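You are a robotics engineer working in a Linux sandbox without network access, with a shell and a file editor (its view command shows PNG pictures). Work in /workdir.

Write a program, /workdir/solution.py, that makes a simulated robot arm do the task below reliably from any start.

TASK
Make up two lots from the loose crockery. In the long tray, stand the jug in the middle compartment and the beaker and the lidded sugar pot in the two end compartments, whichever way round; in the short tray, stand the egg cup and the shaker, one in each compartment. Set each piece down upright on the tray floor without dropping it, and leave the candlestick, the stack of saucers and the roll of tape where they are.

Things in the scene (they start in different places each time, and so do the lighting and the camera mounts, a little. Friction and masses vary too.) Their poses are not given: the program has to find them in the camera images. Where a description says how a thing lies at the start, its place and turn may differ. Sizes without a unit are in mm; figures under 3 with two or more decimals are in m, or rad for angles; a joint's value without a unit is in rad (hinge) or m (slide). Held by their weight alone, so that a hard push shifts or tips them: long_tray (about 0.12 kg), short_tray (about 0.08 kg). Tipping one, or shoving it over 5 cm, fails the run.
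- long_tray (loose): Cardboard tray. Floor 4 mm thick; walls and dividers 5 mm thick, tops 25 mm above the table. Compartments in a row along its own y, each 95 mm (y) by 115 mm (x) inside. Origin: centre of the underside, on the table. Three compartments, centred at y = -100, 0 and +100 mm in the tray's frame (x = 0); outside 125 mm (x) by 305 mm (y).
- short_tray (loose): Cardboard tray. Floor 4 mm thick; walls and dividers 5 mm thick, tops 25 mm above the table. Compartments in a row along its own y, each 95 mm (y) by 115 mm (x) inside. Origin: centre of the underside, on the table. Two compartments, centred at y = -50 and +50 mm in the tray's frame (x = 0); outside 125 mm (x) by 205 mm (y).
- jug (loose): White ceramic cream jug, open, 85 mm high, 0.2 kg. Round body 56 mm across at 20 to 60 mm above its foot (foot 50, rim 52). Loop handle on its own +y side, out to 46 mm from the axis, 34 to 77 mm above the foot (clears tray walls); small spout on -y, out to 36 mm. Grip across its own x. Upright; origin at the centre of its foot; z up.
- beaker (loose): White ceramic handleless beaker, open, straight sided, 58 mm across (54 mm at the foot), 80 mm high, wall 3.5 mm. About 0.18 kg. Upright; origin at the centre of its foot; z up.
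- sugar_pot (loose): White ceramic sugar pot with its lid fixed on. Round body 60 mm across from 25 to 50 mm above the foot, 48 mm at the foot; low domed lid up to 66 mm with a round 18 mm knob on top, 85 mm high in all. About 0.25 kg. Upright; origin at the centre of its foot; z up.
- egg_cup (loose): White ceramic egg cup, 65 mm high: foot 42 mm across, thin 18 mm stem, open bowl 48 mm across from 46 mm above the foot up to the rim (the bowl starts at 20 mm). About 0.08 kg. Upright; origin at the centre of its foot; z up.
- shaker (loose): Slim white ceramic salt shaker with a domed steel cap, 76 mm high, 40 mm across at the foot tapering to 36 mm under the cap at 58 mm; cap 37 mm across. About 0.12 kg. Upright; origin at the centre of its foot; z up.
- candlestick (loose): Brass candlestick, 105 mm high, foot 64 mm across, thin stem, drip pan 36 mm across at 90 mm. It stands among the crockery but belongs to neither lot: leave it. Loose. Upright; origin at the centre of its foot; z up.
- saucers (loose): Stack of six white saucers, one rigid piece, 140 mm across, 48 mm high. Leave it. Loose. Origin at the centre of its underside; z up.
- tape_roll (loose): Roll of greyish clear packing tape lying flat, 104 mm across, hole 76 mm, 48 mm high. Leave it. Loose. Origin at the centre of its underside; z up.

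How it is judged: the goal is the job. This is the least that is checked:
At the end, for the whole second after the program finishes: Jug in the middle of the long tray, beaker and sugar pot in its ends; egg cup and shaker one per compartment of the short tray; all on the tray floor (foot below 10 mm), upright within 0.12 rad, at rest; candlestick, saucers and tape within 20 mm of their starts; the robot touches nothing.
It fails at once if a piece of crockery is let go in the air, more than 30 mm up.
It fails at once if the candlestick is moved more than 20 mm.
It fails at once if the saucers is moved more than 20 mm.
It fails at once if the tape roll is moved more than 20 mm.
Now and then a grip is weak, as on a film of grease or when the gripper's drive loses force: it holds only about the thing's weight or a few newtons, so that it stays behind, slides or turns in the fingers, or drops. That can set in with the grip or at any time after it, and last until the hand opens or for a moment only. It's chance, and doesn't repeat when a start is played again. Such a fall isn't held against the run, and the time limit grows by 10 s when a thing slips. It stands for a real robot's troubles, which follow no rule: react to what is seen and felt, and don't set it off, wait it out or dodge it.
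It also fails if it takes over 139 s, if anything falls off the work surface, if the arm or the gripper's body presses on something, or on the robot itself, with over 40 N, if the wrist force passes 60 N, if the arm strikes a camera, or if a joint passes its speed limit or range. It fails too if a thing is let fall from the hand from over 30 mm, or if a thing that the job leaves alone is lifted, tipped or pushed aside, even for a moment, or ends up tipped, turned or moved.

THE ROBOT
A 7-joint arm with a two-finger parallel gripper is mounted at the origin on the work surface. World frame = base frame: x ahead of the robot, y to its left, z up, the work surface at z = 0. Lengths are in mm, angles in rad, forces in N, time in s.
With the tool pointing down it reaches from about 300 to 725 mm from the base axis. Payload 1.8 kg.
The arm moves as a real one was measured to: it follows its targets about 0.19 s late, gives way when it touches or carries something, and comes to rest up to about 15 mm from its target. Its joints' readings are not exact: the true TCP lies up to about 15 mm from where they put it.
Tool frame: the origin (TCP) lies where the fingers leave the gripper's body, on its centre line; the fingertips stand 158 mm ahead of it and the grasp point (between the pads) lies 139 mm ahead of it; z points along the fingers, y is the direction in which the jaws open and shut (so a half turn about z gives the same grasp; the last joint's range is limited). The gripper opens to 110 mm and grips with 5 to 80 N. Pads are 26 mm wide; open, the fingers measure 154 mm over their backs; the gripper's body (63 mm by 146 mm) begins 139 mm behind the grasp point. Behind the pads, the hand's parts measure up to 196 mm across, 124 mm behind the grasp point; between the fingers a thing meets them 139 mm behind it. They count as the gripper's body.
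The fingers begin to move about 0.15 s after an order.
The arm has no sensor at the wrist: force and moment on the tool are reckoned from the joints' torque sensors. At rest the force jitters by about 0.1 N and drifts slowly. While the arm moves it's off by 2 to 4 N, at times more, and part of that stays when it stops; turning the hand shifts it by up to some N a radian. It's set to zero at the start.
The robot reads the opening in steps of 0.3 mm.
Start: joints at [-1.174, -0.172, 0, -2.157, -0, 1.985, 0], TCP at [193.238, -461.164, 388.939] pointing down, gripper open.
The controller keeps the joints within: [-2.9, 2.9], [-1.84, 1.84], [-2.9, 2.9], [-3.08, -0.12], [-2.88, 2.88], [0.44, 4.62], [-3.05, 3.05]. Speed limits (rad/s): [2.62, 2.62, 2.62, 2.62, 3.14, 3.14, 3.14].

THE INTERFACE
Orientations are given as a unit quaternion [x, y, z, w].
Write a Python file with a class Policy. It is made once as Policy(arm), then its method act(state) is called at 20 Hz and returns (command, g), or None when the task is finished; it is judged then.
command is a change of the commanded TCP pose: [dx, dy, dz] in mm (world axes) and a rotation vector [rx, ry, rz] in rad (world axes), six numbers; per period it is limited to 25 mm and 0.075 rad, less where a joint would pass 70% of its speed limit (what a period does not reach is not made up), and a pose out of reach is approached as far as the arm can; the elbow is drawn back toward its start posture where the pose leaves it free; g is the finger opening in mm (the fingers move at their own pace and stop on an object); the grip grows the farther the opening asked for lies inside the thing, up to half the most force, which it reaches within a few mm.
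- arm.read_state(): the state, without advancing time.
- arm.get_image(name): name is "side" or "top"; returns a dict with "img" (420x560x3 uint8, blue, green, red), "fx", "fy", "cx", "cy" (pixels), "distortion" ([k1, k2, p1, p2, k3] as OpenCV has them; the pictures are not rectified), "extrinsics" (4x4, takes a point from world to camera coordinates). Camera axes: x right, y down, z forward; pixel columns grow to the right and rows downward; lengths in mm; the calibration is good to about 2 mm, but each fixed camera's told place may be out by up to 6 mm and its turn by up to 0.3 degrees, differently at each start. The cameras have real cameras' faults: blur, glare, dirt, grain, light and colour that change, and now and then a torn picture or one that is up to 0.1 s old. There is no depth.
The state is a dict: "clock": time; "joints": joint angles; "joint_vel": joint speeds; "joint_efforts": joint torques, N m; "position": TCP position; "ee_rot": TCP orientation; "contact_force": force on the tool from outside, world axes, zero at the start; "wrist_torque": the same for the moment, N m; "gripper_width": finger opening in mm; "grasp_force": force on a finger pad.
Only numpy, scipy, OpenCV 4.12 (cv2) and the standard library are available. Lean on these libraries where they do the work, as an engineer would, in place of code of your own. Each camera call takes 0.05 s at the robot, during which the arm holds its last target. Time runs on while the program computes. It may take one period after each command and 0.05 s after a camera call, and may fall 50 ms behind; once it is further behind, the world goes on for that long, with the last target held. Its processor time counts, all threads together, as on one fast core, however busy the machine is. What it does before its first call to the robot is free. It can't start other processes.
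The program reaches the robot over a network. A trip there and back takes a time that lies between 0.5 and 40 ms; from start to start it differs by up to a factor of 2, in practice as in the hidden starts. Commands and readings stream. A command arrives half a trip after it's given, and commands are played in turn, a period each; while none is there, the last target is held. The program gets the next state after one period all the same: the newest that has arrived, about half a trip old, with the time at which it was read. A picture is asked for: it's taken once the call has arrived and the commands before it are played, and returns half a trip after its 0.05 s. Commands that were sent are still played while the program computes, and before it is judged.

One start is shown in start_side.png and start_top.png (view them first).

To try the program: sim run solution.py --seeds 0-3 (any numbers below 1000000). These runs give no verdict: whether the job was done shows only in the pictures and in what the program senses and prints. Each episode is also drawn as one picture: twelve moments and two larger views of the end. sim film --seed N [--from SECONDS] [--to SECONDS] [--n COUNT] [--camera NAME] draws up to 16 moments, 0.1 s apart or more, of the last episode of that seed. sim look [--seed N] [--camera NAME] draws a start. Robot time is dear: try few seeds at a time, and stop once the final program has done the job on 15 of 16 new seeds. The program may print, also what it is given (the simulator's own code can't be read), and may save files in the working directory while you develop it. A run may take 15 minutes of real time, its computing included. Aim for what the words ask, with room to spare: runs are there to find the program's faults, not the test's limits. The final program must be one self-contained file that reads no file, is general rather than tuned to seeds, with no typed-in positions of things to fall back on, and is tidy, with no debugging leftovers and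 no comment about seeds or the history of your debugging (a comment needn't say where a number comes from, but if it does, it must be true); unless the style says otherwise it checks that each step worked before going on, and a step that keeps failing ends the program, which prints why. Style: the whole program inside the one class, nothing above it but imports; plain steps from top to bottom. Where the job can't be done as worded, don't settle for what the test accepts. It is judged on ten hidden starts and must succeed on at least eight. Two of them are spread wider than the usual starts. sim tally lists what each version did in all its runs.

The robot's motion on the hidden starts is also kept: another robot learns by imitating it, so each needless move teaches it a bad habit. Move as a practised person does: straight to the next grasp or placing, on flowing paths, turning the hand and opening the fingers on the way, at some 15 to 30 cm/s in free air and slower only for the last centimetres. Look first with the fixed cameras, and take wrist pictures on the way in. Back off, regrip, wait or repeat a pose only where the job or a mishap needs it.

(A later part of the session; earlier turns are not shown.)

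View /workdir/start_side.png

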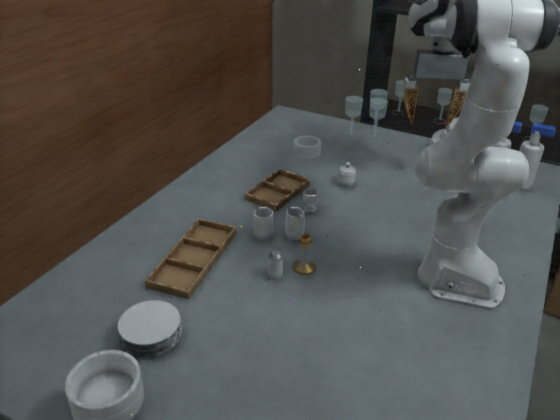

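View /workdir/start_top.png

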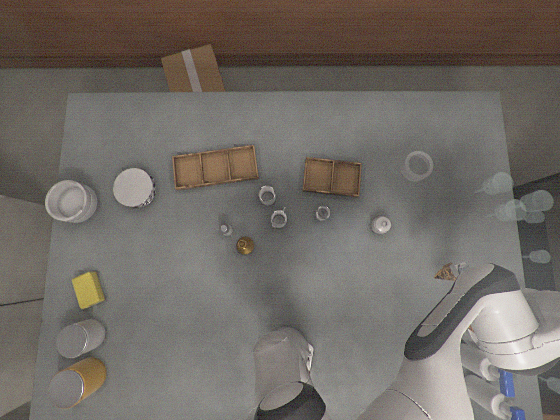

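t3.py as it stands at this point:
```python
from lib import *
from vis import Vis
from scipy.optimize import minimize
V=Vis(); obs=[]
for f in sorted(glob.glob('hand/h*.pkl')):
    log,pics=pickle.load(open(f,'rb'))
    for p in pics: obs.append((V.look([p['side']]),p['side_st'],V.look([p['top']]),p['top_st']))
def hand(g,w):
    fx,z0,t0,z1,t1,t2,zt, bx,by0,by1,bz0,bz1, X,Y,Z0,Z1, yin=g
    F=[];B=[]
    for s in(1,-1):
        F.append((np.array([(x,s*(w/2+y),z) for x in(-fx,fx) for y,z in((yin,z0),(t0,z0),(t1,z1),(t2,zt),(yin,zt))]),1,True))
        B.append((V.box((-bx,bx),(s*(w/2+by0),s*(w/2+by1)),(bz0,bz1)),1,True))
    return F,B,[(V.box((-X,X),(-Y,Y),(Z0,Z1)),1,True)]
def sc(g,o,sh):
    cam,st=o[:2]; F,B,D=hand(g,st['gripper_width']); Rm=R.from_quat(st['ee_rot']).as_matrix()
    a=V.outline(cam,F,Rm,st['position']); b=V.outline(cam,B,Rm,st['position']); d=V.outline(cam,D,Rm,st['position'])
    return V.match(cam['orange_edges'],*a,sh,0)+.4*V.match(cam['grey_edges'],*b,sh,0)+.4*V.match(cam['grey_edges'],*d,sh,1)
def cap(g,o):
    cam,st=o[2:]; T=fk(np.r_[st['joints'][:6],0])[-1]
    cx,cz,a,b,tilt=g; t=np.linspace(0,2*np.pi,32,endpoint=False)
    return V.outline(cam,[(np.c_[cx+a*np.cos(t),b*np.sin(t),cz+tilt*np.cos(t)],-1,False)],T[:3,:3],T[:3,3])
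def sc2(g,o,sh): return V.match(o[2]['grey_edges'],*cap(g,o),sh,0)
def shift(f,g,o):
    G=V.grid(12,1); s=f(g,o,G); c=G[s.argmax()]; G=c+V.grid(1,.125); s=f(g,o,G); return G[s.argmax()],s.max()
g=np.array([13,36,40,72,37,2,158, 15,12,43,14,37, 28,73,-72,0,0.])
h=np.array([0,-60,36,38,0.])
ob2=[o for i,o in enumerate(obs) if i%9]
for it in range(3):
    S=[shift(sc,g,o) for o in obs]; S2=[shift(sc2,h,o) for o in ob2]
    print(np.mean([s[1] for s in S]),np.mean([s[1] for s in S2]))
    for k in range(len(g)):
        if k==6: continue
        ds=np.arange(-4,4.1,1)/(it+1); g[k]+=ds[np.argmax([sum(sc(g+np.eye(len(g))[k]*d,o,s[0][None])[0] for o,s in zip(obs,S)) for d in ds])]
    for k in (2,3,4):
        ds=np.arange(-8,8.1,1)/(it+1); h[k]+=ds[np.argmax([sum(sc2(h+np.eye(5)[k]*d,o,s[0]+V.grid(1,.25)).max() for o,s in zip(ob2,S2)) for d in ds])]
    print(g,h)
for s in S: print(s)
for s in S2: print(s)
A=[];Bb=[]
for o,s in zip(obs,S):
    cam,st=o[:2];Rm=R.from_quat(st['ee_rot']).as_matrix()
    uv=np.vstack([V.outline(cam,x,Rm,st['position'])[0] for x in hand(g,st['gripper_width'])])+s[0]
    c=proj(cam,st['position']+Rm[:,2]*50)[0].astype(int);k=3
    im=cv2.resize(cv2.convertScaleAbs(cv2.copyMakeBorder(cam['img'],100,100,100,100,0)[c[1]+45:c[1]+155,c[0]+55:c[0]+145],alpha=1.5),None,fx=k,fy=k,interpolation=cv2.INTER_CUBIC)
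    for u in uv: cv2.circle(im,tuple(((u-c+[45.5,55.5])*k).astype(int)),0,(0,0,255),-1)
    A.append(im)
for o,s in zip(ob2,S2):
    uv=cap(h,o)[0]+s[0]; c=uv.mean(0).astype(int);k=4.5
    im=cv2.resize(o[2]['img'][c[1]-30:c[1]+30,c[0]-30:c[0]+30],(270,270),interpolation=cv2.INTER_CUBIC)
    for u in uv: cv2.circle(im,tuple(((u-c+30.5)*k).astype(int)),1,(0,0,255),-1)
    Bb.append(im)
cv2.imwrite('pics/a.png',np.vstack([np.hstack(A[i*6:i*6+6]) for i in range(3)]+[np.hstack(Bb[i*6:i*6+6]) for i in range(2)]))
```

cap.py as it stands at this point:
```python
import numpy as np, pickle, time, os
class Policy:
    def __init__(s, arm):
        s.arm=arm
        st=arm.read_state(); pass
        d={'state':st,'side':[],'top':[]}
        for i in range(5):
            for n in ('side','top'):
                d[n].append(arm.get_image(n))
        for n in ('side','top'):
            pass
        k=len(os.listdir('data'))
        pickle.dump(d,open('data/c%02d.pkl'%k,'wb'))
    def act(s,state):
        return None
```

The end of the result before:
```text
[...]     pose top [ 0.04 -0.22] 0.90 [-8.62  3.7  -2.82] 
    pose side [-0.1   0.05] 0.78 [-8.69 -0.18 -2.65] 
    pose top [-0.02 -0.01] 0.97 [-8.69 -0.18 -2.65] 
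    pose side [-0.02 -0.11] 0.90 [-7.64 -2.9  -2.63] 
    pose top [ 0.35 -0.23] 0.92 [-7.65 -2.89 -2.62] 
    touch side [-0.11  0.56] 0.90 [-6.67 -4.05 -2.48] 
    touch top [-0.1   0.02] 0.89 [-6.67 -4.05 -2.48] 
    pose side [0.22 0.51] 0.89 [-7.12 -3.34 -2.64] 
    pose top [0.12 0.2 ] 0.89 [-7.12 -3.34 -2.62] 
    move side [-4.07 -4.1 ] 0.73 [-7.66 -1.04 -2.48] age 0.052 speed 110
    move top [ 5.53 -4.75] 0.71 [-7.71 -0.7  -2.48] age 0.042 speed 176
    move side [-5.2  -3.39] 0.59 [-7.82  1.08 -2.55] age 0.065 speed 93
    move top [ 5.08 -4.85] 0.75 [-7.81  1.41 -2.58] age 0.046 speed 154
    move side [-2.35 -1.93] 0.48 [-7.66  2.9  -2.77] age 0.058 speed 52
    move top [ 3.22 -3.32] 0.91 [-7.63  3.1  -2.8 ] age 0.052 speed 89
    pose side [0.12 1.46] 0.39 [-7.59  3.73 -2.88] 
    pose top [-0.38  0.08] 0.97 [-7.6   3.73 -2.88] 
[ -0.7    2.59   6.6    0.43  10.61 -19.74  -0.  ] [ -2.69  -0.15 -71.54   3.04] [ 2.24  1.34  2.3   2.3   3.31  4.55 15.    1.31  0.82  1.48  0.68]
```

```bash
cd /workdir; mkdir -p logs; cat > solution.py <<'E'
import itertools

import cv2
import numpy as np
from scipy import ndimage
from scipy.spatial.transform import Rotation


class Policy:
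    """Sorts five pieces of crockery into two trays. Lengths in mm, angles in rad.

    Things are found by matching their outlines to edges in both pictures. One Kalman
    filter holds their places, the cameras' mounting errors and the joints' offsets.
    The job is a generator that yields one command per period.
    """

    PERIOD = 0.05
    LAG = 0.19
    PICTURE_AGE = 0.052
    CAMERAS = ("top", "side")

    # Round things: convex sections, each a list of (radius, height).
    PROFILES = {
        "jug": [[(25, 0), (28, 20), (28, 60), (26, 85)]],
        "beaker": [[(27, 0), (29, 15), (29, 80)]],
        "sugar_pot": [[(24, 0), (30, 25), (30, 50), (26, 58), (10, 66)], [(5, 68), (9, 73), (9, 79), (5, 85)]],
        "egg_cup": [[(21, 0), (21, 3), (9, 10)], [(9, 10), (9, 20)], [(10, 20), (20, 32), (24, 46), (24, 65)]],
        "shaker": [[(20, 0), (18, 58)], [(18.5, 58), (18.5, 66), (13, 73), (4, 76)]],
        "candlestick": [[(32, 0), (32, 4), (10, 14)], [(9, 14), (9, 80)], [(10, 80), (18, 90), (12, 105)]],
        "saucers": [[(66, 4), (70, 48)]],
        "tape_roll": [[(52, 0), (52, 48)]],
    }
    MOUTHS = {"jug": 22.5, "beaker": 25.5, "egg_cup": 21, "tape_roll": 38}
    # Trays: the centres of their compartments along their own y.
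    TRAYS = {"long_tray": (-100, 0, 100), "short_tray": (-50, 50)}
    FLOOR, WALL = 4, 25
    # Pieces: (height of the grasp above the foot, width there).
    GRIPS = {"jug": (52, 56), "beaker": (54, 58), "sugar_pot": (47, 60), "egg_cup": (54, 48), "shaker": (48, 38)}

    # The arm: modified Denavit-Hartenberg rows (a, d, alpha in quarter turns).
    LINKS = ((0, 333, 0), (0, 0, -1), (0, 316, 1), (82.5, 0, 1), (-82.5, 384, -1), (0, 0, 1), (88, 0, 1))
    WRIST_TO_TCP, TCP_TO_GRASP, GRASP_TO_TIP = 190.5, 139, 19
    JOINT_OFFSETS = (-0.0007, 0.0026, 0.0066, 0.0004, 0.0106, -0.0197, 0)
    CAP = (-2.7, 0, -71.5)
    SPEED, CREEP, ACCELERATION, TURN_RATE = 280, 25, 650, 1.2

    def __init__(self, arm):
        self.arm = arm
        self.models = {name: self.model(name) for name in (*self.PROFILES, *self.TRAYS, "handle")}
        self.heights = {name: max(v[:, 2].max() for v, _, _ in parts) for name, parts in self.models.items()}

        # Filter state: 7 joint offsets, a shift and a turn of each camera, x and y of each thing.
        self.slots = {c: slice(7 + 6 * i, 13 + 6 * i) for i, c in enumerate(self.CAMERAS)}
        self.slots.update({n: slice(19 + 2 * i, 21 + 2 * i) for i, n in enumerate((*self.PROFILES, *self.TRAYS))})
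        self.belief = np.r_[self.JOINT_OFFSETS, np.zeros(32)]
        self.covariance = np.diag(np.r_[[0.005] * 7, ([3] * 3 + [0.0025] * 3) * 2, [100] * 20] ** 2)
        self.yaws = {}

        self.state = arm.read_state()
        self.readings = [self.state]
        self.sent = self.state["position"].copy(), Rotation.from_quat(self.state["ee_rot"])
        self.goal, self.attitude = self.hand()
        self.trail = []
        self.trim = np.zeros(6)
        self.opening = 110.0
        self.held = None
        self.steps = self.job()

    def act(self, state):
        self.state = state
        self.readings = self.readings[-8:] + [state]
        try:
            return next(self.steps, None)
        except RuntimeError as error:
            print("Stopped:", error)
            return None

    # ------------------------------------------------------------------ the job

    def job(self):
        self.survey()
        places = self.share_out_compartments()
        waiting = list(self.GRIPS)
        while waiting:
            name, yaw, room = self.choose_next(waiting)
            if not (yield from self.pick(name, yaw, room)):
                raise RuntimeError(f"could not grip the {name}")
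            if not (yield from self.place(name, *places[name])):
                raise RuntimeError(f"could not place the {name}")
            waiting.remove(name)
        yield from self.travel(self.goal + [0, 0, 110], self.attitude)
        for _ in range(6):
            yield self.command()

    def survey(self):
        """Find the trays, the loose things and the hand before the arm moves."""
        views = {c: self.view(c, 3) for c in self.CAMERAS}
        trays = self.find_trays(views)
        skew = np.mean([fit["side"][:2] - fit["top"][:2] for fit in trays.values()], 0)
        for name, fit in {**trays, **self.find_things(views, skew)}.items():
            self.belief[self.slots[name]] = fit["top"][:2]
            self.yaws[name] = fit["top"][2]
            for c in self.CAMERAS:
                self.observe_thing(views[c], name, fit[c], 0.6 if name in self.GRIPS else 0.3)
        self.observe_hand(views["side"])

    def share_out_compartments(self):
        """Give each piece a (tray, compartment), the pairs the way round that is shorter to carry."""
        places = {"jug": ("long_tray", 0)}
        for tray, pair in (("long_tray", ("beaker", "sugar_pot")), ("short_tray", ("egg_cup", "shaker"))):
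            end = self.TRAYS[tray][-1]
            options = [dict(zip(pair, ((tray, y), (tray, -y)))) for y in (end, -end)]
            places.update(min(options, key=lambda option: sum(
                np.linalg.norm(self.compartment(*place) - self.where(name)) for name, place in option.items())))
        return places

    def choose_next(self, waiting):
        """The nearest piece with room for the fingers: its name, the hand's yaw, the room at each pad."""
        options = []
        for name in waiting:
            point = np.r_[self.where(name), self.GRIPS[name][0]]
            cost, yaw, room = self.choose_yaw(name, point, skip=(name,))
            options.append((cost + np.linalg.norm(point - self.goal), name, yaw, room))
        return min(options)[1:]

    def pick(self, name, yaw, room):
        """Reach for a piece and close on it. True if the fingers hold something of its width."""
        height, width = self.GRIPS[name]
        yield from self.travel(lambda: np.r_[self.where(name), height], self.down(yaw), width + 2 * room,
                               look=self.covariance[0, 0] > 0)
        yield from self.settle()
        for _ in range(20):
            self.opening = max(self.opening - 5, width - 12)
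            yield self.command(steer=False)
            if self.state["grasp_force"] > 15 and self.opening == width - 12:
                break
        self.look_at_hand()
        self.held = name
        self.held_yaw = self.yaws[name] - yaw
        return abs(self.state["gripper_width"] - width) < 5 and self.state["grasp_force"] > 15

    def place(self, name, tray, cell):
        """Carry the held piece to a compartment, feel for the floor and let go."""
        height, width = self.GRIPS[name]
        point = np.r_[self.compartment(tray, cell), self.FLOOR + height]
        _, yaw, room = self.choose_yaw(name, point, skip=(name, tray))
        yield from self.travel(point + [0, 0, 6], self.down(yaw), end_speed=self.CREEP)
        if not (yield from self.set_down(point[2] - 12)):
            return False
        self.belief[self.slots[name]] = self.hand()[0][:2]
        self.yaws[name] = yaw + self.held_yaw
        self.opening = width + 2 * room
        self.held = None
        for _ in range(15):
            yield self.command(steer=False)
            if self.state["gripper_width"] > self.opening - 4:
                return True
        return False

    def set_down(self, lowest):
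        """Creep down until the load rests on something."""
        while self.goal[2] > lowest:
            self.goal = self.goal - [0, 0, self.CREEP * self.PERIOD]
            yield self.command(steer=False)
            push = [s["contact_force"][2] for s in self.readings]
            if push[-1] - np.median(push[:-2]) > 3:
                self.goal[2] += self.CREEP * self.LAG * 0.7
                return True
        return False

    # ------------------------------------------------------------------ room and paths

    def where(self, name):
        return self.belief[self.slots[name]].copy()

    def compartment(self, tray, cell):
        return self.where(tray) + self.turn(self.yaws[tray])[:2, 1] * cell

    def turn(self, yaw):
        c, s = np.cos(yaw), np.sin(yaw)
        return np.array([[c, -s, 0], [s, c, 0], [0, 0, 1]])

    def down(self, yaw):
        return Rotation.from_euler("xz", [np.pi, yaw])

    def bulk(self, opening):
        """Points on the fingers and the held piece, in tool axes from the grasp point."""
        points = [(x, side * (opening / 2 + y), self.GRASP_TO_TIP - up)
                  for up in range(0, 130, 10) for y in (0, min(8 + 0.4 * up, 43))
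                  for x in (-13, 0, 13) for side in (-1, 1)]
        if self.held:
            parts = self.models[self.held] + (self.models["handle"] if self.held == "jug" else [])
            piece = np.vstack([v[::2] for v, _, _ in parts]) @ self.turn(self.held_yaw).T
            points = np.vstack([points, (piece - [0, 0, self.GRIPS[self.held][0]]) * [1, -1, -1]])
        return np.array(points)

    def distances(self, points, skip):
        """Level distances from points to every obstacle (last axis), and the obstacles' heights."""
        gaps, tops = [], []
        for name in self.yaws:
            if name in skip:
                continue
            x, y = np.moveaxis((points[..., :2] - self.where(name)) @ self.turn(self.yaws[name])[:2, :2], -1, 0)
            if name in self.TRAYS:
                gaps.append(np.maximum(abs(x) - 62.5, abs(y) - self.TRAYS[name][-1] - 52.5))
                tops.append(self.WALL)
                continue
            for section in self.PROFILES[name]:
                radius, top = np.max(section, 0)
                gaps.append(np.hypot(x, y) - radius)
                tops.append(top)
            if name == "jug":
                gaps.append(np.hypot(x, np.maximum(abs(y - 5) - 35, 0)) - 6)
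                tops.append(self.heights[name])
        return np.stack(gaps, -1), np.array(tops)

    def choose_yaw(self, name, point, skip):
        """The least turn that leaves room to go down at a point: (cost, yaw, room at each pad)."""
        now = self.attitude.as_euler("xyz")[2]
        yaws = now + np.arange(-18, 19) * np.pi / 18
        if name == "jug" and not self.held:
            across = self.yaws[name] + np.pi / 2
            across += np.pi * np.round((now - across) / np.pi)
            yaws = across + np.add.outer([-np.pi, 0, np.pi], [-0.12, 0, 0.12]).ravel()
        yaws = yaws[(abs(yaws - np.arctan2(point[1], point[0])) < 2.4) & (abs(yaws - now) < 3)]
        frames = np.array([self.turn(yaw) * [1, -1, -1] for yaw in yaws])
        options = []
        for room in (13, 10, 7):
            points = point + self.bulk(self.GRIPS[name][1] + 2 * room) @ frames.transpose(0, 2, 1)
            gaps, tops = self.distances(points, skip)
            gap = np.where(points[..., 2:] < tops + 4, gaps, 99).min((1, 2))
            costs = 60 * abs(yaws - now) + 2 * np.maximum(20 - gap, 0) ** 2 + 2 * (13 - room) ** 2 + 8 * (13 - room)
            options.append((costs.min(), yaws[costs.argmin()], room))
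        return min(options)

    def cruising_height(self, end, spin, opening):
        """The lowest height of the grasp point at which hand and load pass over everything on the way."""
        share = np.linspace(0, 1, 25)
        frames = (Rotation.from_rotvec(np.outer(self.ease(share), spin)) * self.attitude).as_matrix()
        points = self.bulk(opening) @ frames.transpose(0, 2, 1)
        points[..., :2] += (self.goal + np.outer(share, end - self.goal))[:, None, :2]
        gaps, tops = self.distances(points, (self.held,))
        needed = np.where(gaps < 22, tops, 0) - points[..., 2:]
        return max(needed.max() + 30, self.GRIPS[self.held][0] + 65 if self.held else 0, end[2])

    def ease(self, share):
        return share * share * (3 - 2 * share)

    def route(self, end, spin, opening, end_speed):
        """Up, over and down with rounded corners: a point and the share of the turn for each period."""
        start = self.goal
        across = np.linalg.norm((end - start)[:2])
        corners = [start, end]
        if across > 8 or np.linalg.norm(spin) > 0.1:
            height = self.cruising_height(end, spin, opening)
            corners = [start, np.r_[start[:2], max(height, start[2])], np.r_[end[:2], height], end]
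            corners = [start] + [b for a, b in zip(corners, corners[1:]) if np.linalg.norm(b - a) > 0.5]
        line = [start]
        t = np.linspace(0, 1, 20)[:, None]
        for before, corner, after in zip(corners, corners[1:], corners[2:]):
            ends = []
            for leg in (before - corner, after - corner):
                length = np.linalg.norm(leg)
                ends.append(corner + leg / length * (min(35, length) if not leg[:2].any() else min(70, length / 2)))
            line.extend((1 - t) ** 2 * ends[0] + 2 * t * (1 - t) * corner + t ** 2 * ends[1])
        line = np.array(line + [end])
        run = np.r_[0, np.cumsum(np.linalg.norm(np.diff(line, axis=0), axis=1))]
        s, ds = np.linspace(0, max(run[-1], 1), int(run[-1] / 2) + 5, retstep=True)
        path = np.column_stack([np.interp(s, run, column) for column in line.T])
        share = np.linalg.norm((path - start)[:, :2], axis=1) / across if across > 8 else s / s[-1]
        share = self.ease(np.clip(share, 0, 1))

        bend = np.linalg.norm(np.gradient(np.gradient(path, ds, axis=0), ds, axis=0), axis=1)
        speed = np.minimum(self.SPEED, np.sqrt(self.ACCELERATION / (ndimage.uniform_filter1d(bend, 5) + 1e-6)))
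        speed = np.minimum(speed, self.TURN_RATE / (np.gradient(share, ds) * np.linalg.norm(spin) + 1e-6))
        speed = np.minimum(speed, np.sqrt(end_speed ** 2 + 2 * 160 * (s[-1] - s) * (1 + (s[-1] - s) / 80)))
        speed[0] = 0
        gain = 2 * self.ACCELERATION * s
        speed = np.minimum.accumulate(speed ** 2 - gain) + gain
        speed = np.sqrt(np.maximum(np.minimum.accumulate((speed + gain)[::-1])[::-1] - gain, 0))
        times = np.r_[0, np.cumsum(2 * ds / (speed[1:] + speed[:-1]))]
        ticks = np.linspace(0, times[-1], int(times[-1] / self.PERIOD) + 2)[1:]
        return np.column_stack([np.interp(ticks, times, column) for column in (*path.T, share)])

    # ------------------------------------------------------------------ motion

    def travel(self, target, attitude, opening=None, end_speed=0, look=False):
        """Move the grasp point to a target, turning and setting the fingers on the way."""
        aim = target if callable(target) else lambda: target
        end, first, was = aim(), self.attitude, self.opening
        opening = was if opening is None else opening
        spin = (attitude * first.inv()).as_rotvec()
        for *point, share in self.route(end, spin, max(was, opening, self.state["gripper_width"]), end_speed):
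            if look and share > 0.9:
                self.look_at_hand()
                look = False
            self.goal = point + (aim() - end) * share
            self.attitude = Rotation.from_rotvec(spin * share) * first
            if share > 0.3:
                self.opening = opening
            yield self.command()

    def settle(self):
        """Let the arm catch up with its goal."""
        for _ in range(12):
            if np.linalg.norm(self.hand()[0] - self.goal) < 3:
                return
            yield self.command()

    def command(self, steer=True):
        """One period's command toward the goal, trimmed by how far the arm has strayed from it."""
        point, attitude = self.hand()
        self.trail = self.trail[-10:] + [(self.state["clock"], self.goal.copy(), self.attitude)]
        clocks, goals, attitudes = zip(*self.trail)
        then = self.state["clock"] - self.LAG
        if steer:
            wanted = [np.interp(then, clocks, column) for column in np.transpose(goals)]
            tilt = (attitudes[np.searchsorted(clocks, then)] * attitude.inv()).as_rotvec() * [1, 1, 0]
            self.trim += np.r_[0.12 * np.clip(wanted - point, -6, 6), 0.06 * tilt]
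            self.trim = np.clip(self.trim, [-15] * 3 + [-0.04] * 3, [15] * 3 + [0.04] * 3)
        told = Rotation.from_quat(self.state["ee_rot"])
        told_point = self.state["position"] + told.apply([0, 0, self.TCP_TO_GRASP])
        rotation = told * attitude.inv() * self.attitude
        tcp = self.goal + self.trim[:3] + told_point - point - rotation.apply([0, 0, self.TCP_TO_GRASP])
        move = tcp - self.sent[0]
        spin = (Rotation.from_rotvec(self.trim[3:]) * rotation * self.sent[1].inv()).as_rotvec()
        move *= min(1, 22 / (np.linalg.norm(move) + 1e-9))
        spin *= min(1, 0.07 / (np.linalg.norm(spin) + 1e-9))
        self.sent = self.sent[0] + move, Rotation.from_rotvec(spin) * self.sent[1]
        return np.r_[move, spin], float(self.opening)

    def wrist(self, joints):
        """The frame of the last joint."""
        frame = np.eye(4)
        for (a, d, quarter), q in zip(self.LINKS, joints):
            ca, sa, c, s = 1 - abs(quarter), quarter, np.cos(q), np.sin(q)
            frame = frame @ [[c, -s, 0, a], [s * ca, c * ca, -sa, -sa * d], [s * sa, c * sa, ca, ca * d], [0, 0, 0, 1]]
        return frame

    def hand(self):
        """Where the grasp point really is, and the hand's attitude."""
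        frame = self.wrist(self.state["joints"] + self.belief[:7])
        return frame[:3, 3] + frame[:3, 2] * (self.WRIST_TO_TCP + self.TCP_TO_GRASP), Rotation.from_matrix(frame[:3, :3])

    # ------------------------------------------------------------------ the filter

    def update(self, predict, pixel, noise):
        """Kalman update from one image point; an implausible one is ignored."""
        expected = predict(self.belief)
        steps = np.diag(np.sqrt(np.diag(self.covariance)) * 0.01)
        slope = np.transpose([(predict(self.belief + step) - expected) / step.max() for step in steps])
        spread = slope @ self.covariance @ slope.T + noise
        surprise = pixel - expected
        if surprise @ np.linalg.solve(spread, surprise) > 20:
            return False
        gain = self.covariance @ slope.T @ np.linalg.inv(spread)
        self.belief = self.belief + gain @ surprise
        self.covariance = self.covariance - gain @ spread @ gain.T
        return True

    def corrected(self, view, belief):
        """A view with its camera's mounting error taken out."""
        error = belief[self.slots[view["name"]]]
        rotation, shift = view["extrinsics"][:3, :3], view["extrinsics"][:3, 3]
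        eye = -rotation.T @ shift + error[:3]
        rotation = rotation @ cv2.Rodrigues(error[3:])[0]
        return {**view, "extrinsics": np.c_[rotation, -rotation @ eye]}

    def observe_thing(self, view, name, pose, sigma):
        z = 0.6 * self.heights[name]
        self.update(lambda b: self.project(self.corrected(view, b), np.r_[b[self.slots[name]], z]),
                    self.project(view, np.r_[pose[:2], z]), np.eye(2) * sigma ** 2)

    def look_at_hand(self):
        for c in self.CAMERAS:
            self.observe_hand(self.view(c))

    def observe_hand(self, view):
        """Measure the fingers in the side view, or the dark cap on the wrist in the top view."""
        if view["name"] == "top":
            joints, mark = np.r_[view["joints"][:6], 0], np.array(self.CAP)
            a = np.linspace(0, 2 * np.pi, 32, endpoint=False)
            cap = mark + np.c_[31.2 * np.cos(a), 34 * np.sin(a), 3 * np.cos(a)]
            groups = [([(cap, -1, False)], "grey_edges", 0, 1)]
        else:
            joints, mark = view["joints"], np.array([0, 0, self.WRIST_TO_TCP + 70])
            groups = self.hand_model(self.state["gripper_width"])

        def predict(belief, ahead=0.0):
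            frame = self.wrist(joints + belief[:7] + ahead * self.state["joint_vel"] * ([1] * 6 + [0]))
            return self.project(self.corrected(view, belief), frame[:3, :3] @ mark + frame[:3, 3])

        frame = self.wrist(joints + self.belief[:7])
        camera = self.corrected(view, self.belief)
        outlines = [self.outline(camera, parts, frame[:3, :3], frame[:3, 3], 2) for parts, *_ in groups]
        shift = np.zeros(2)
        for shifts in (self.grid(11, 1), self.grid(1, 0.2)):
            scores = sum(weight * self.match(view[field], *outline, shift + shifts, flip)
                         for outline, (_, field, flip, weight) in zip(outlines, groups))
            shift = shift + shifts[scores.argmax()]
        if scores.max() > 0.5:
            blur = predict(self.belief, 0.04) - predict(self.belief)
            self.update(predict, predict(self.belief) + shift, np.eye(2) * 0.5 ** 2 + np.outer(blur, blur))

    # ------------------------------------------------------------------ models

    def lathe(self, profile):
        a = np.linspace(0, 2 * np.pi, 24, endpoint=False)
        return np.vstack([np.c_[r * np.cos(a), r * np.sin(a), np.full(24, z)] for r, z in profile])

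    def box(self, xs, ys, zs):
        return np.array(list(itertools.product(xs, ys, zs)), float)

    def model(self, name):
        """Convex parts: (vertices, 1 if lighter than its surroundings or else -1, whether it hides others)."""
        if name in self.TRAYS:
            half = self.TRAYS[name][-1] + 52.5
            return [(self.box((-62.5, 62.5), (-half, half), (0, self.WALL)), 1, True)]
        if name == "handle":
            knots = [self.box((-4, 4), (y - 3, y + 3), (z - 3, z + 3)) for y, z in ((28, 75), (43, 71), (43, 51), (30, 38))]
            spout = self.box((-6, 6), (-36, -25), (79, 85))
            return [(np.vstack(pair), 1, True) for pair in zip(knots, knots[1:])] + [(spout, 1, True)]
        parts = [(self.lathe(section), 1, True) for section in self.PROFILES[name]]
        radius, top = self.PROFILES[name][-1][-1]
        if name == "shaker":
            glint = self.lathe([(4, 66), (9, 70), (9, 74), (4, 76)])
            parts = [parts[0], (parts[1][0], -1, True), (glint, 1, False)]
        if name in self.MOUTHS:
            parts.append((self.lathe([(self.MOUTHS[name] - 1, top)]), -1, False))
        if name in self.MOUTHS or name == "saucers":
            parts.append((self.lathe([(radius + 0.5, top)]), 1, False))
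        return parts

    def hand_model(self, opening):
        """Orange fingers, white mounts and grey body in the wrist frame: (parts, edge field, flip, weight)."""
        wedge = np.array([(x, y, z) for x in (-12, 12) for y, z in ((0, 45), (37, 45), (37.5, 78), (2, 161), (0, 161))])
        mount = self.box((-13, 13), (13, 41), (21.5, 39.5))
        fingers, mounts = ([((part + [0, opening / 2, self.WRIST_TO_TCP]) * [1, side, 1], 1, True) for side in (-1, 1)]
                           for part in (wedge, mount))
        body = [(self.box((-23, 23), (-72.5, 72.5), (-71, -1.5)) + [0, 0, self.WRIST_TO_TCP], 1, True)]
        return [(fingers, "orange_edges", 0, 1), (mounts, "grey_edges", 0, 0.4), (body, "grey_edges", 1, 0.4)]

    # ------------------------------------------------------------------ pictures

    def view(self, camera, count=1):
        """The median of some pictures, with its edge fields and the joints at that moment."""
        frames = [self.arm.get_image(camera) for _ in range(count)]
        self.state = self.arm.read_state()
        self.readings.append(self.state)
        clocks, joints = zip(*((s["clock"], s["joints"]) for s in self.readings))
        taken = self.state["clock"] - self.PICTURE_AGE
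        image = np.median([f["img"] for f in frames], 0) if count > 1 else frames[0]["img"]
        blue, green, red = cv2.split(image.astype(np.float32) + 8)
        orange = cv2.log(red / blue)
        return {**frames[0], "name": camera, "orange": orange,
                "joints": np.array([np.interp(taken, clocks, column) for column in np.transpose(joints)]),
                "grey_edges": self.edges(cv2.log(blue + green + red), 0.6, 0.025),
                "orange_edges": self.edges(orange, 0.8, 0.03)}

    def edges(self, image, blur, floor):
        """Gradients scaled by the contrast around them, so that faint and strong edges count alike."""
        image = cv2.GaussianBlur(image, (0, 0), blur)
        gx, gy = cv2.Scharr(image, -1, 1, 0, scale=1 / 32), cv2.Scharr(image, -1, 0, 1, scale=1 / 32)
        power = gx * gx + gy * gy
        scale = np.sqrt(0.5 * power + cv2.GaussianBlur(power, (0, 0), 2) + floor ** 2)
        return cv2.merge([gx / scale, gy / scale])

    def project(self, view, points):
        p = points @ view["extrinsics"][:3, :3].T + view["extrinsics"][:3, 3]
        x, y = p[..., 0] / p[..., 2], p[..., 1] / p[..., 2]
        k1, k2, p1, p2, k3 = view["distortion"]
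        r2 = x * x + y * y
        k = 1 + r2 * (k1 + r2 * (k2 + r2 * k3))
        return np.stack([view["fx"] * (x * k + 2 * p1 * x * y + p2 * (r2 + 2 * x * x)) + view["cx"],
                         view["fy"] * (y * k + 2 * p2 * x * y + p1 * (r2 + 2 * y * y)) + view["cy"]], -1)

    def outline(self, view, parts, rotation, origin, step):
        """Pixels along a model's visible outlines, and unit normals toward their lighter side."""
        eye = -view["extrinsics"][:3, :3].T @ view["extrinsics"][:3, 3]
        placed = [(vertices @ rotation.T + origin, sign, solid) for vertices, sign, solid in parts]
        points, normals, screens = [], [], []
        for vertices, sign, solid in sorted(placed, key=lambda part: np.linalg.norm(part[0].mean(0) - eye)):
            hull = cv2.convexHull(self.project(view, vertices).astype(np.float32))[:, 0]
            sides = np.roll(hull, -1, 0) - hull
            lengths = np.hypot(*sides.T) + 1e-9
            inward = sides[:, ::-1] * [-1, 1] / lengths[:, None]
            ends = np.cumsum(lengths)
            s = np.arange(step / 2, ends[-1], step)
            i = np.searchsorted(ends, s)
            pixels = hull[i] + sides[i] * (1 - (ends[i] - s) / lengths[i])[:, None]
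            seen = np.ones(len(s), bool)
            if solid:
                for directions, offsets in screens:
                    seen &= (pixels @ directions.T - offsets).min(1) < -0.5
                screens.append((inward, (inward * hull).sum(1)))
            points.append(pixels[seen])
            normals.append(sign * inward[i][seen])
        return np.vstack(points).astype(np.float32), np.vstack(normals).astype(np.float32)

    def match(self, field, pixels, normals, shifts, flip):
        """How well an outline lies on edges at each shift; flip is the worth of reversed contrast."""
        g = cv2.remap(field, pixels + shifts[:, None].astype(np.float32), None, cv2.INTER_LINEAR)
        across = g[..., 0] * normals[:, 0] + g[..., 1] * normals[:, 1]
        along = g[..., 0] * normals[:, 1] - g[..., 1] * normals[:, 0]
        return (np.maximum(across, -flip * across) - 0.7 * abs(along)).mean(1)

    def grid(self, radius, step):
        a = np.arange(-radius, radius + step / 2, step)
        return np.stack(np.meshgrid(a, a, indexing="ij"), -1).reshape(-1, 2)

    def score(self, view, name, pose, offsets, step=1.5, base=0.0):
        """Match an upright thing at level offsets from a pose (x, y, yaw)."""
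        origin = np.array([pose[0], pose[1], base])
        outline = self.outline(view, self.models[name], self.turn(pose[2]), origin, step)
        middle = origin + [0, 0, 0.6 * self.heights[name]]
        shifts = self.project(view, middle + np.c_[offsets, np.zeros(len(offsets))]) - self.project(view, middle)
        if name in self.TRAYS or name == "candlestick":
            return self.match(view["orange_edges"], *outline, shifts, 0)
        return self.match(view["grey_edges"], *outline, shifts, 0.5)

    def refine(self, view, name, pose, radius, swing=0.0, base=0.0):
        """The best pose near a given one, and its score."""
        for offsets, span in ((self.grid(radius, 2), swing), (self.grid(2, 0.5), swing / 4)):
            yaws = pose[2] + np.linspace(-span, span, 7 if span else 1)
            scores = np.array([self.score(view, name, (*pose[:2], yaw), offsets, base=base) for yaw in yaws])
            i, j = np.unravel_index(scores.argmax(), scores.shape)
            pose = np.r_[pose[:2] + offsets[j], yaws[i]]
        return pose, scores.max()

    def find_trays(self, views):
        """Brown rectangles of the trays' sizes, the long one first: their poses as each camera sees them."""
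        plane = np.moveaxis(np.mgrid[200:850:5, -600:600:5, 15:16][..., 0], 0, -1).astype(float)
        brown = cv2.remap(views["top"]["orange"], self.project(views["top"], plane).astype(np.float32), None, cv2.INTER_LINEAR)
        brown -= np.median(brown)
        brown = np.clip(brown / (0.6 * np.percentile(brown, 96)), 0, 1).astype(np.float32)
        fits = {}
        for name, cells in self.TRAYS.items():
            def outside(points, yaw):
                return (abs(points @ self.turn(yaw)[:2, :2]) - [62.5, cells[-1] + 52.5]).max(-1)

            peaks = []
            for yaw in np.arange(-np.pi / 2, np.pi / 2, 0.07):
                d = outside(self.grid(190, 5), yaw).reshape(77, 77)
                inner, ring = d < 0, (d > 3) & (d < 18)
                fill = cv2.filter2D(brown, -1, inner / inner.sum() - 0.5 * ring / ring.sum(), borderType=cv2.BORDER_CONSTANT)
                _, best, _, (j, i) = cv2.minMaxLoc(fill)
                peaks.append((best, *plane[i, j, :2], yaw))
            top, quality = self.refine(views["top"], name, np.array(max(peaks)[1:]), 8, 0.06)
            if quality < 0.4:
                raise RuntimeError(f"cannot see the {name}")
            fits[name] = {"top": top, "side": self.refine(views["side"], name, top, 40, 0.03)[0]}
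            brown[outside(plane[..., :2] - top[:2], top[2]) < 5] = 0
        return fits

    def find_things(self, views, skew):
        """The round things' poses as each camera sees them; skew is how far the cameras disagree."""
        options = {name: self.sightings(views, name, skew) for name in self.PROFILES}
        best, chosen = -np.inf, None
        for fits in itertools.product(*options.values()):
            total = sum(fit["score"] for fit in fits)
            if total > best and all(np.hypot(*(a["top"] - b["top"])[:2]) > 42 for a, b in itertools.combinations(fits, 2)):
                best, chosen = total, dict(zip(options, fits))
        if chosen is None or min(chosen[name]["score"] for name in self.GRIPS) < 0.45:
            raise RuntimeError("cannot make out all the crockery")
        return chosen

    def sightings(self, views, name, skew):
        """The likeliest few places of a thing anywhere in reach, best first."""
        large = name in ("saucers", "tape_roll")
        offsets = self.grid(48, 4)
        maps = {}
        for c, (dx, dy) in (("top", (0, 0)), ("side", skew)):
            tiles = [self.score(views[c], name, (x + dx, y + dy, 0), offsets, 5 if large else 3)
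                     if np.hypot(x, y) < (900 if large else 740) else np.zeros(len(offsets))
                     for x in range(300, 701, 100) for y in range(-600, 601, 100)]
            maps[c] = np.reshape(tiles, (5, 13, 25, 25)).transpose(0, 2, 1, 3).reshape(125, 325)
        total = maps["top"] + ndimage.maximum_filter(maps["side"], 5)
        rows, columns = np.nonzero(total == ndimage.maximum_filter(total, 15))
        fits = []
        for k in np.argsort(-total[rows, columns])[:5 if name in self.GRIPS else 2]:
            top, top_score = self.refine(views["top"], name, np.array([252 + 4 * rows[k], -648 + 4 * columns[k], 0]), 2)
            side, side_score = self.refine(views["side"], name, top + np.r_[skew, 0], 8)
            fit = {"top": top, "side": side, "score": top_score + side_score}
            if name == "jug":
                top[2], handle_score = self.find_handle(views, fit)
                fit["score"] += 0.5 * handle_score
            fits.append(fit)
        return sorted(fits, key=lambda fit: -fit["score"])

    def find_handle(self, views, poses, base=0.0):
        """The jug's yaw, from its handle and spout, and its score."""
        yaws = np.arange(36) * np.pi / 18
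        scores = sum(np.array([self.score(views[c], "handle", (*poses[c][:2], yaw), self.grid(1.5, 1.5), 0.7, base).max()
                               for yaw in yaws]) for c in views)
        return yaws[scores.argmax()], scores.max()
E
cat > mk.py <<'E'
# builds dev.py = solution + logging
s=open('solution.py').read().replace('class Policy:','class Base:')
s+='''

import pickle, time, os
class Rec:
    def __init__(s,arm): s.arm=arm; s.pics=[]
    def read_state(s): return s.arm.read_state()
    def get_image(s,n):
        f=s.arm.get_image(n); s.pics.append((n,s.arm.read_state(),f)); return f
class Policy(Base):
    def __init__(s,arm):
        s.log=[]; s.ev=[]; s.phase=''; super().__init__(Rec(arm)); s.tag=None
    def note(s,*a):
        t='%.2f '%s.state['clock']+' '.join(str(np.round(x,2)) if isinstance(x,(float,np.ndarray,np.floating)) else str(x) for x in a); s.ev.append(t); print(t)
    def dump(s):
        if s.tag is None: s.tag='%d_%04d'%(time.time()%1e6,abs(s.arm.pics[0][2]['extrinsics'][0,3]*1e3)%1e4); print('LOG',s.tag)
        pickle.dump(dict(log=s.log,ev=s.ev,pics=s.arm.pics,belief=s.belief),open('logs/%s.pkl'%s.tag,'wb'))
    def act(s,state):
        r=super().act(state)
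        s.log.append(dict(st=state,goal=s.goal.copy(),hand=s.hand()[0],att=s.attitude.as_quat(),hatt=s.hand()[1].as_quat(),trim=s.trim.copy(),g=s.opening,held=s.held,phase=s.phase,where={n:s.where(n) for n in s.yaws}))
        if r is None or (state['clock']>130 and len(s.log)%60==0): s.dump()
        return r
def wrap(n):
    f=getattr(Base,n)
    def g(s,*a,**k):
        old=s.phase; s.phase=n+':'+(a[0] if a and isinstance(a[0],str) else '')
        r=yield from f(s,*a,**k)
        if n!='travel': s.note(n,*[x for x in a if isinstance(x,(str,float,int))],'->',r,'hand',s.hand()[0],'err',s.hand()[0]-s.goal,'w',s.state['gripper_width'],'F',s.state['grasp_force'])
        s.phase=old
        return r
    setattr(Policy,n,g)
import inspect
for n in ('pick','place','set_down','recover','put_back','stand_up','make_way'):
    if hasattr(Base,n) and inspect.isgeneratorfunction(getattr(Base,n)): wrap(n)
'''
open('dev.py','w').write(s)
E
python3 mk.py; sim run dev.py --seeds 0-1
```

```text
seed 0: ran (7.22 s, 1.43 s of it while the program computed)
  peaks (forces smoothed over 0.04 s; joint_speed as a share of its limit): {'wrist_N': 2.33, 'joint_speed': 0.19}
  printed:
    5.92 pick egg_cup -1.17 13 -> False hand [432.02 -82.56  50.27] err [ 3.64 -1.19 -3.73] w 42.16 F 40.0
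    Stopped: could not grip the egg_cup
    LOG 224569_2398
seed 1: ran (9.13 s, 1.4 s of it while the program computed)
  peaks (forces smoothed over 0.04 s; joint_speed as a share of its limit): {'wrist_N': 2.74, 'joint_speed': 0.35}
  printed:
    5.18 pick sugar_pot -1.17 13 -> True hand [ 451.29 -413.06   46.95] err [ 0.11 -2.26 -0.05] w 56.58 F 39.96
    7.83 set_down 39.0 -> False hand [ 653.37 -350.04   41.07] err [0.68 0.19 2.82] w 47.87 F 0.0
    7.83 place sugar_pot long_tray -100 -> False hand [ 653.37 -350.04   41.07] err [0.68 0.19 2.82] w 47.87 F 0.0
    Stopped: could not place the sugar_pot
    LOG 224579_0043
seed 0 drawn, picture: /workdir/pics/film_22_0.png
seed 1 drawn, picture: /workdir/pics/film_22_1.png
2 run
```

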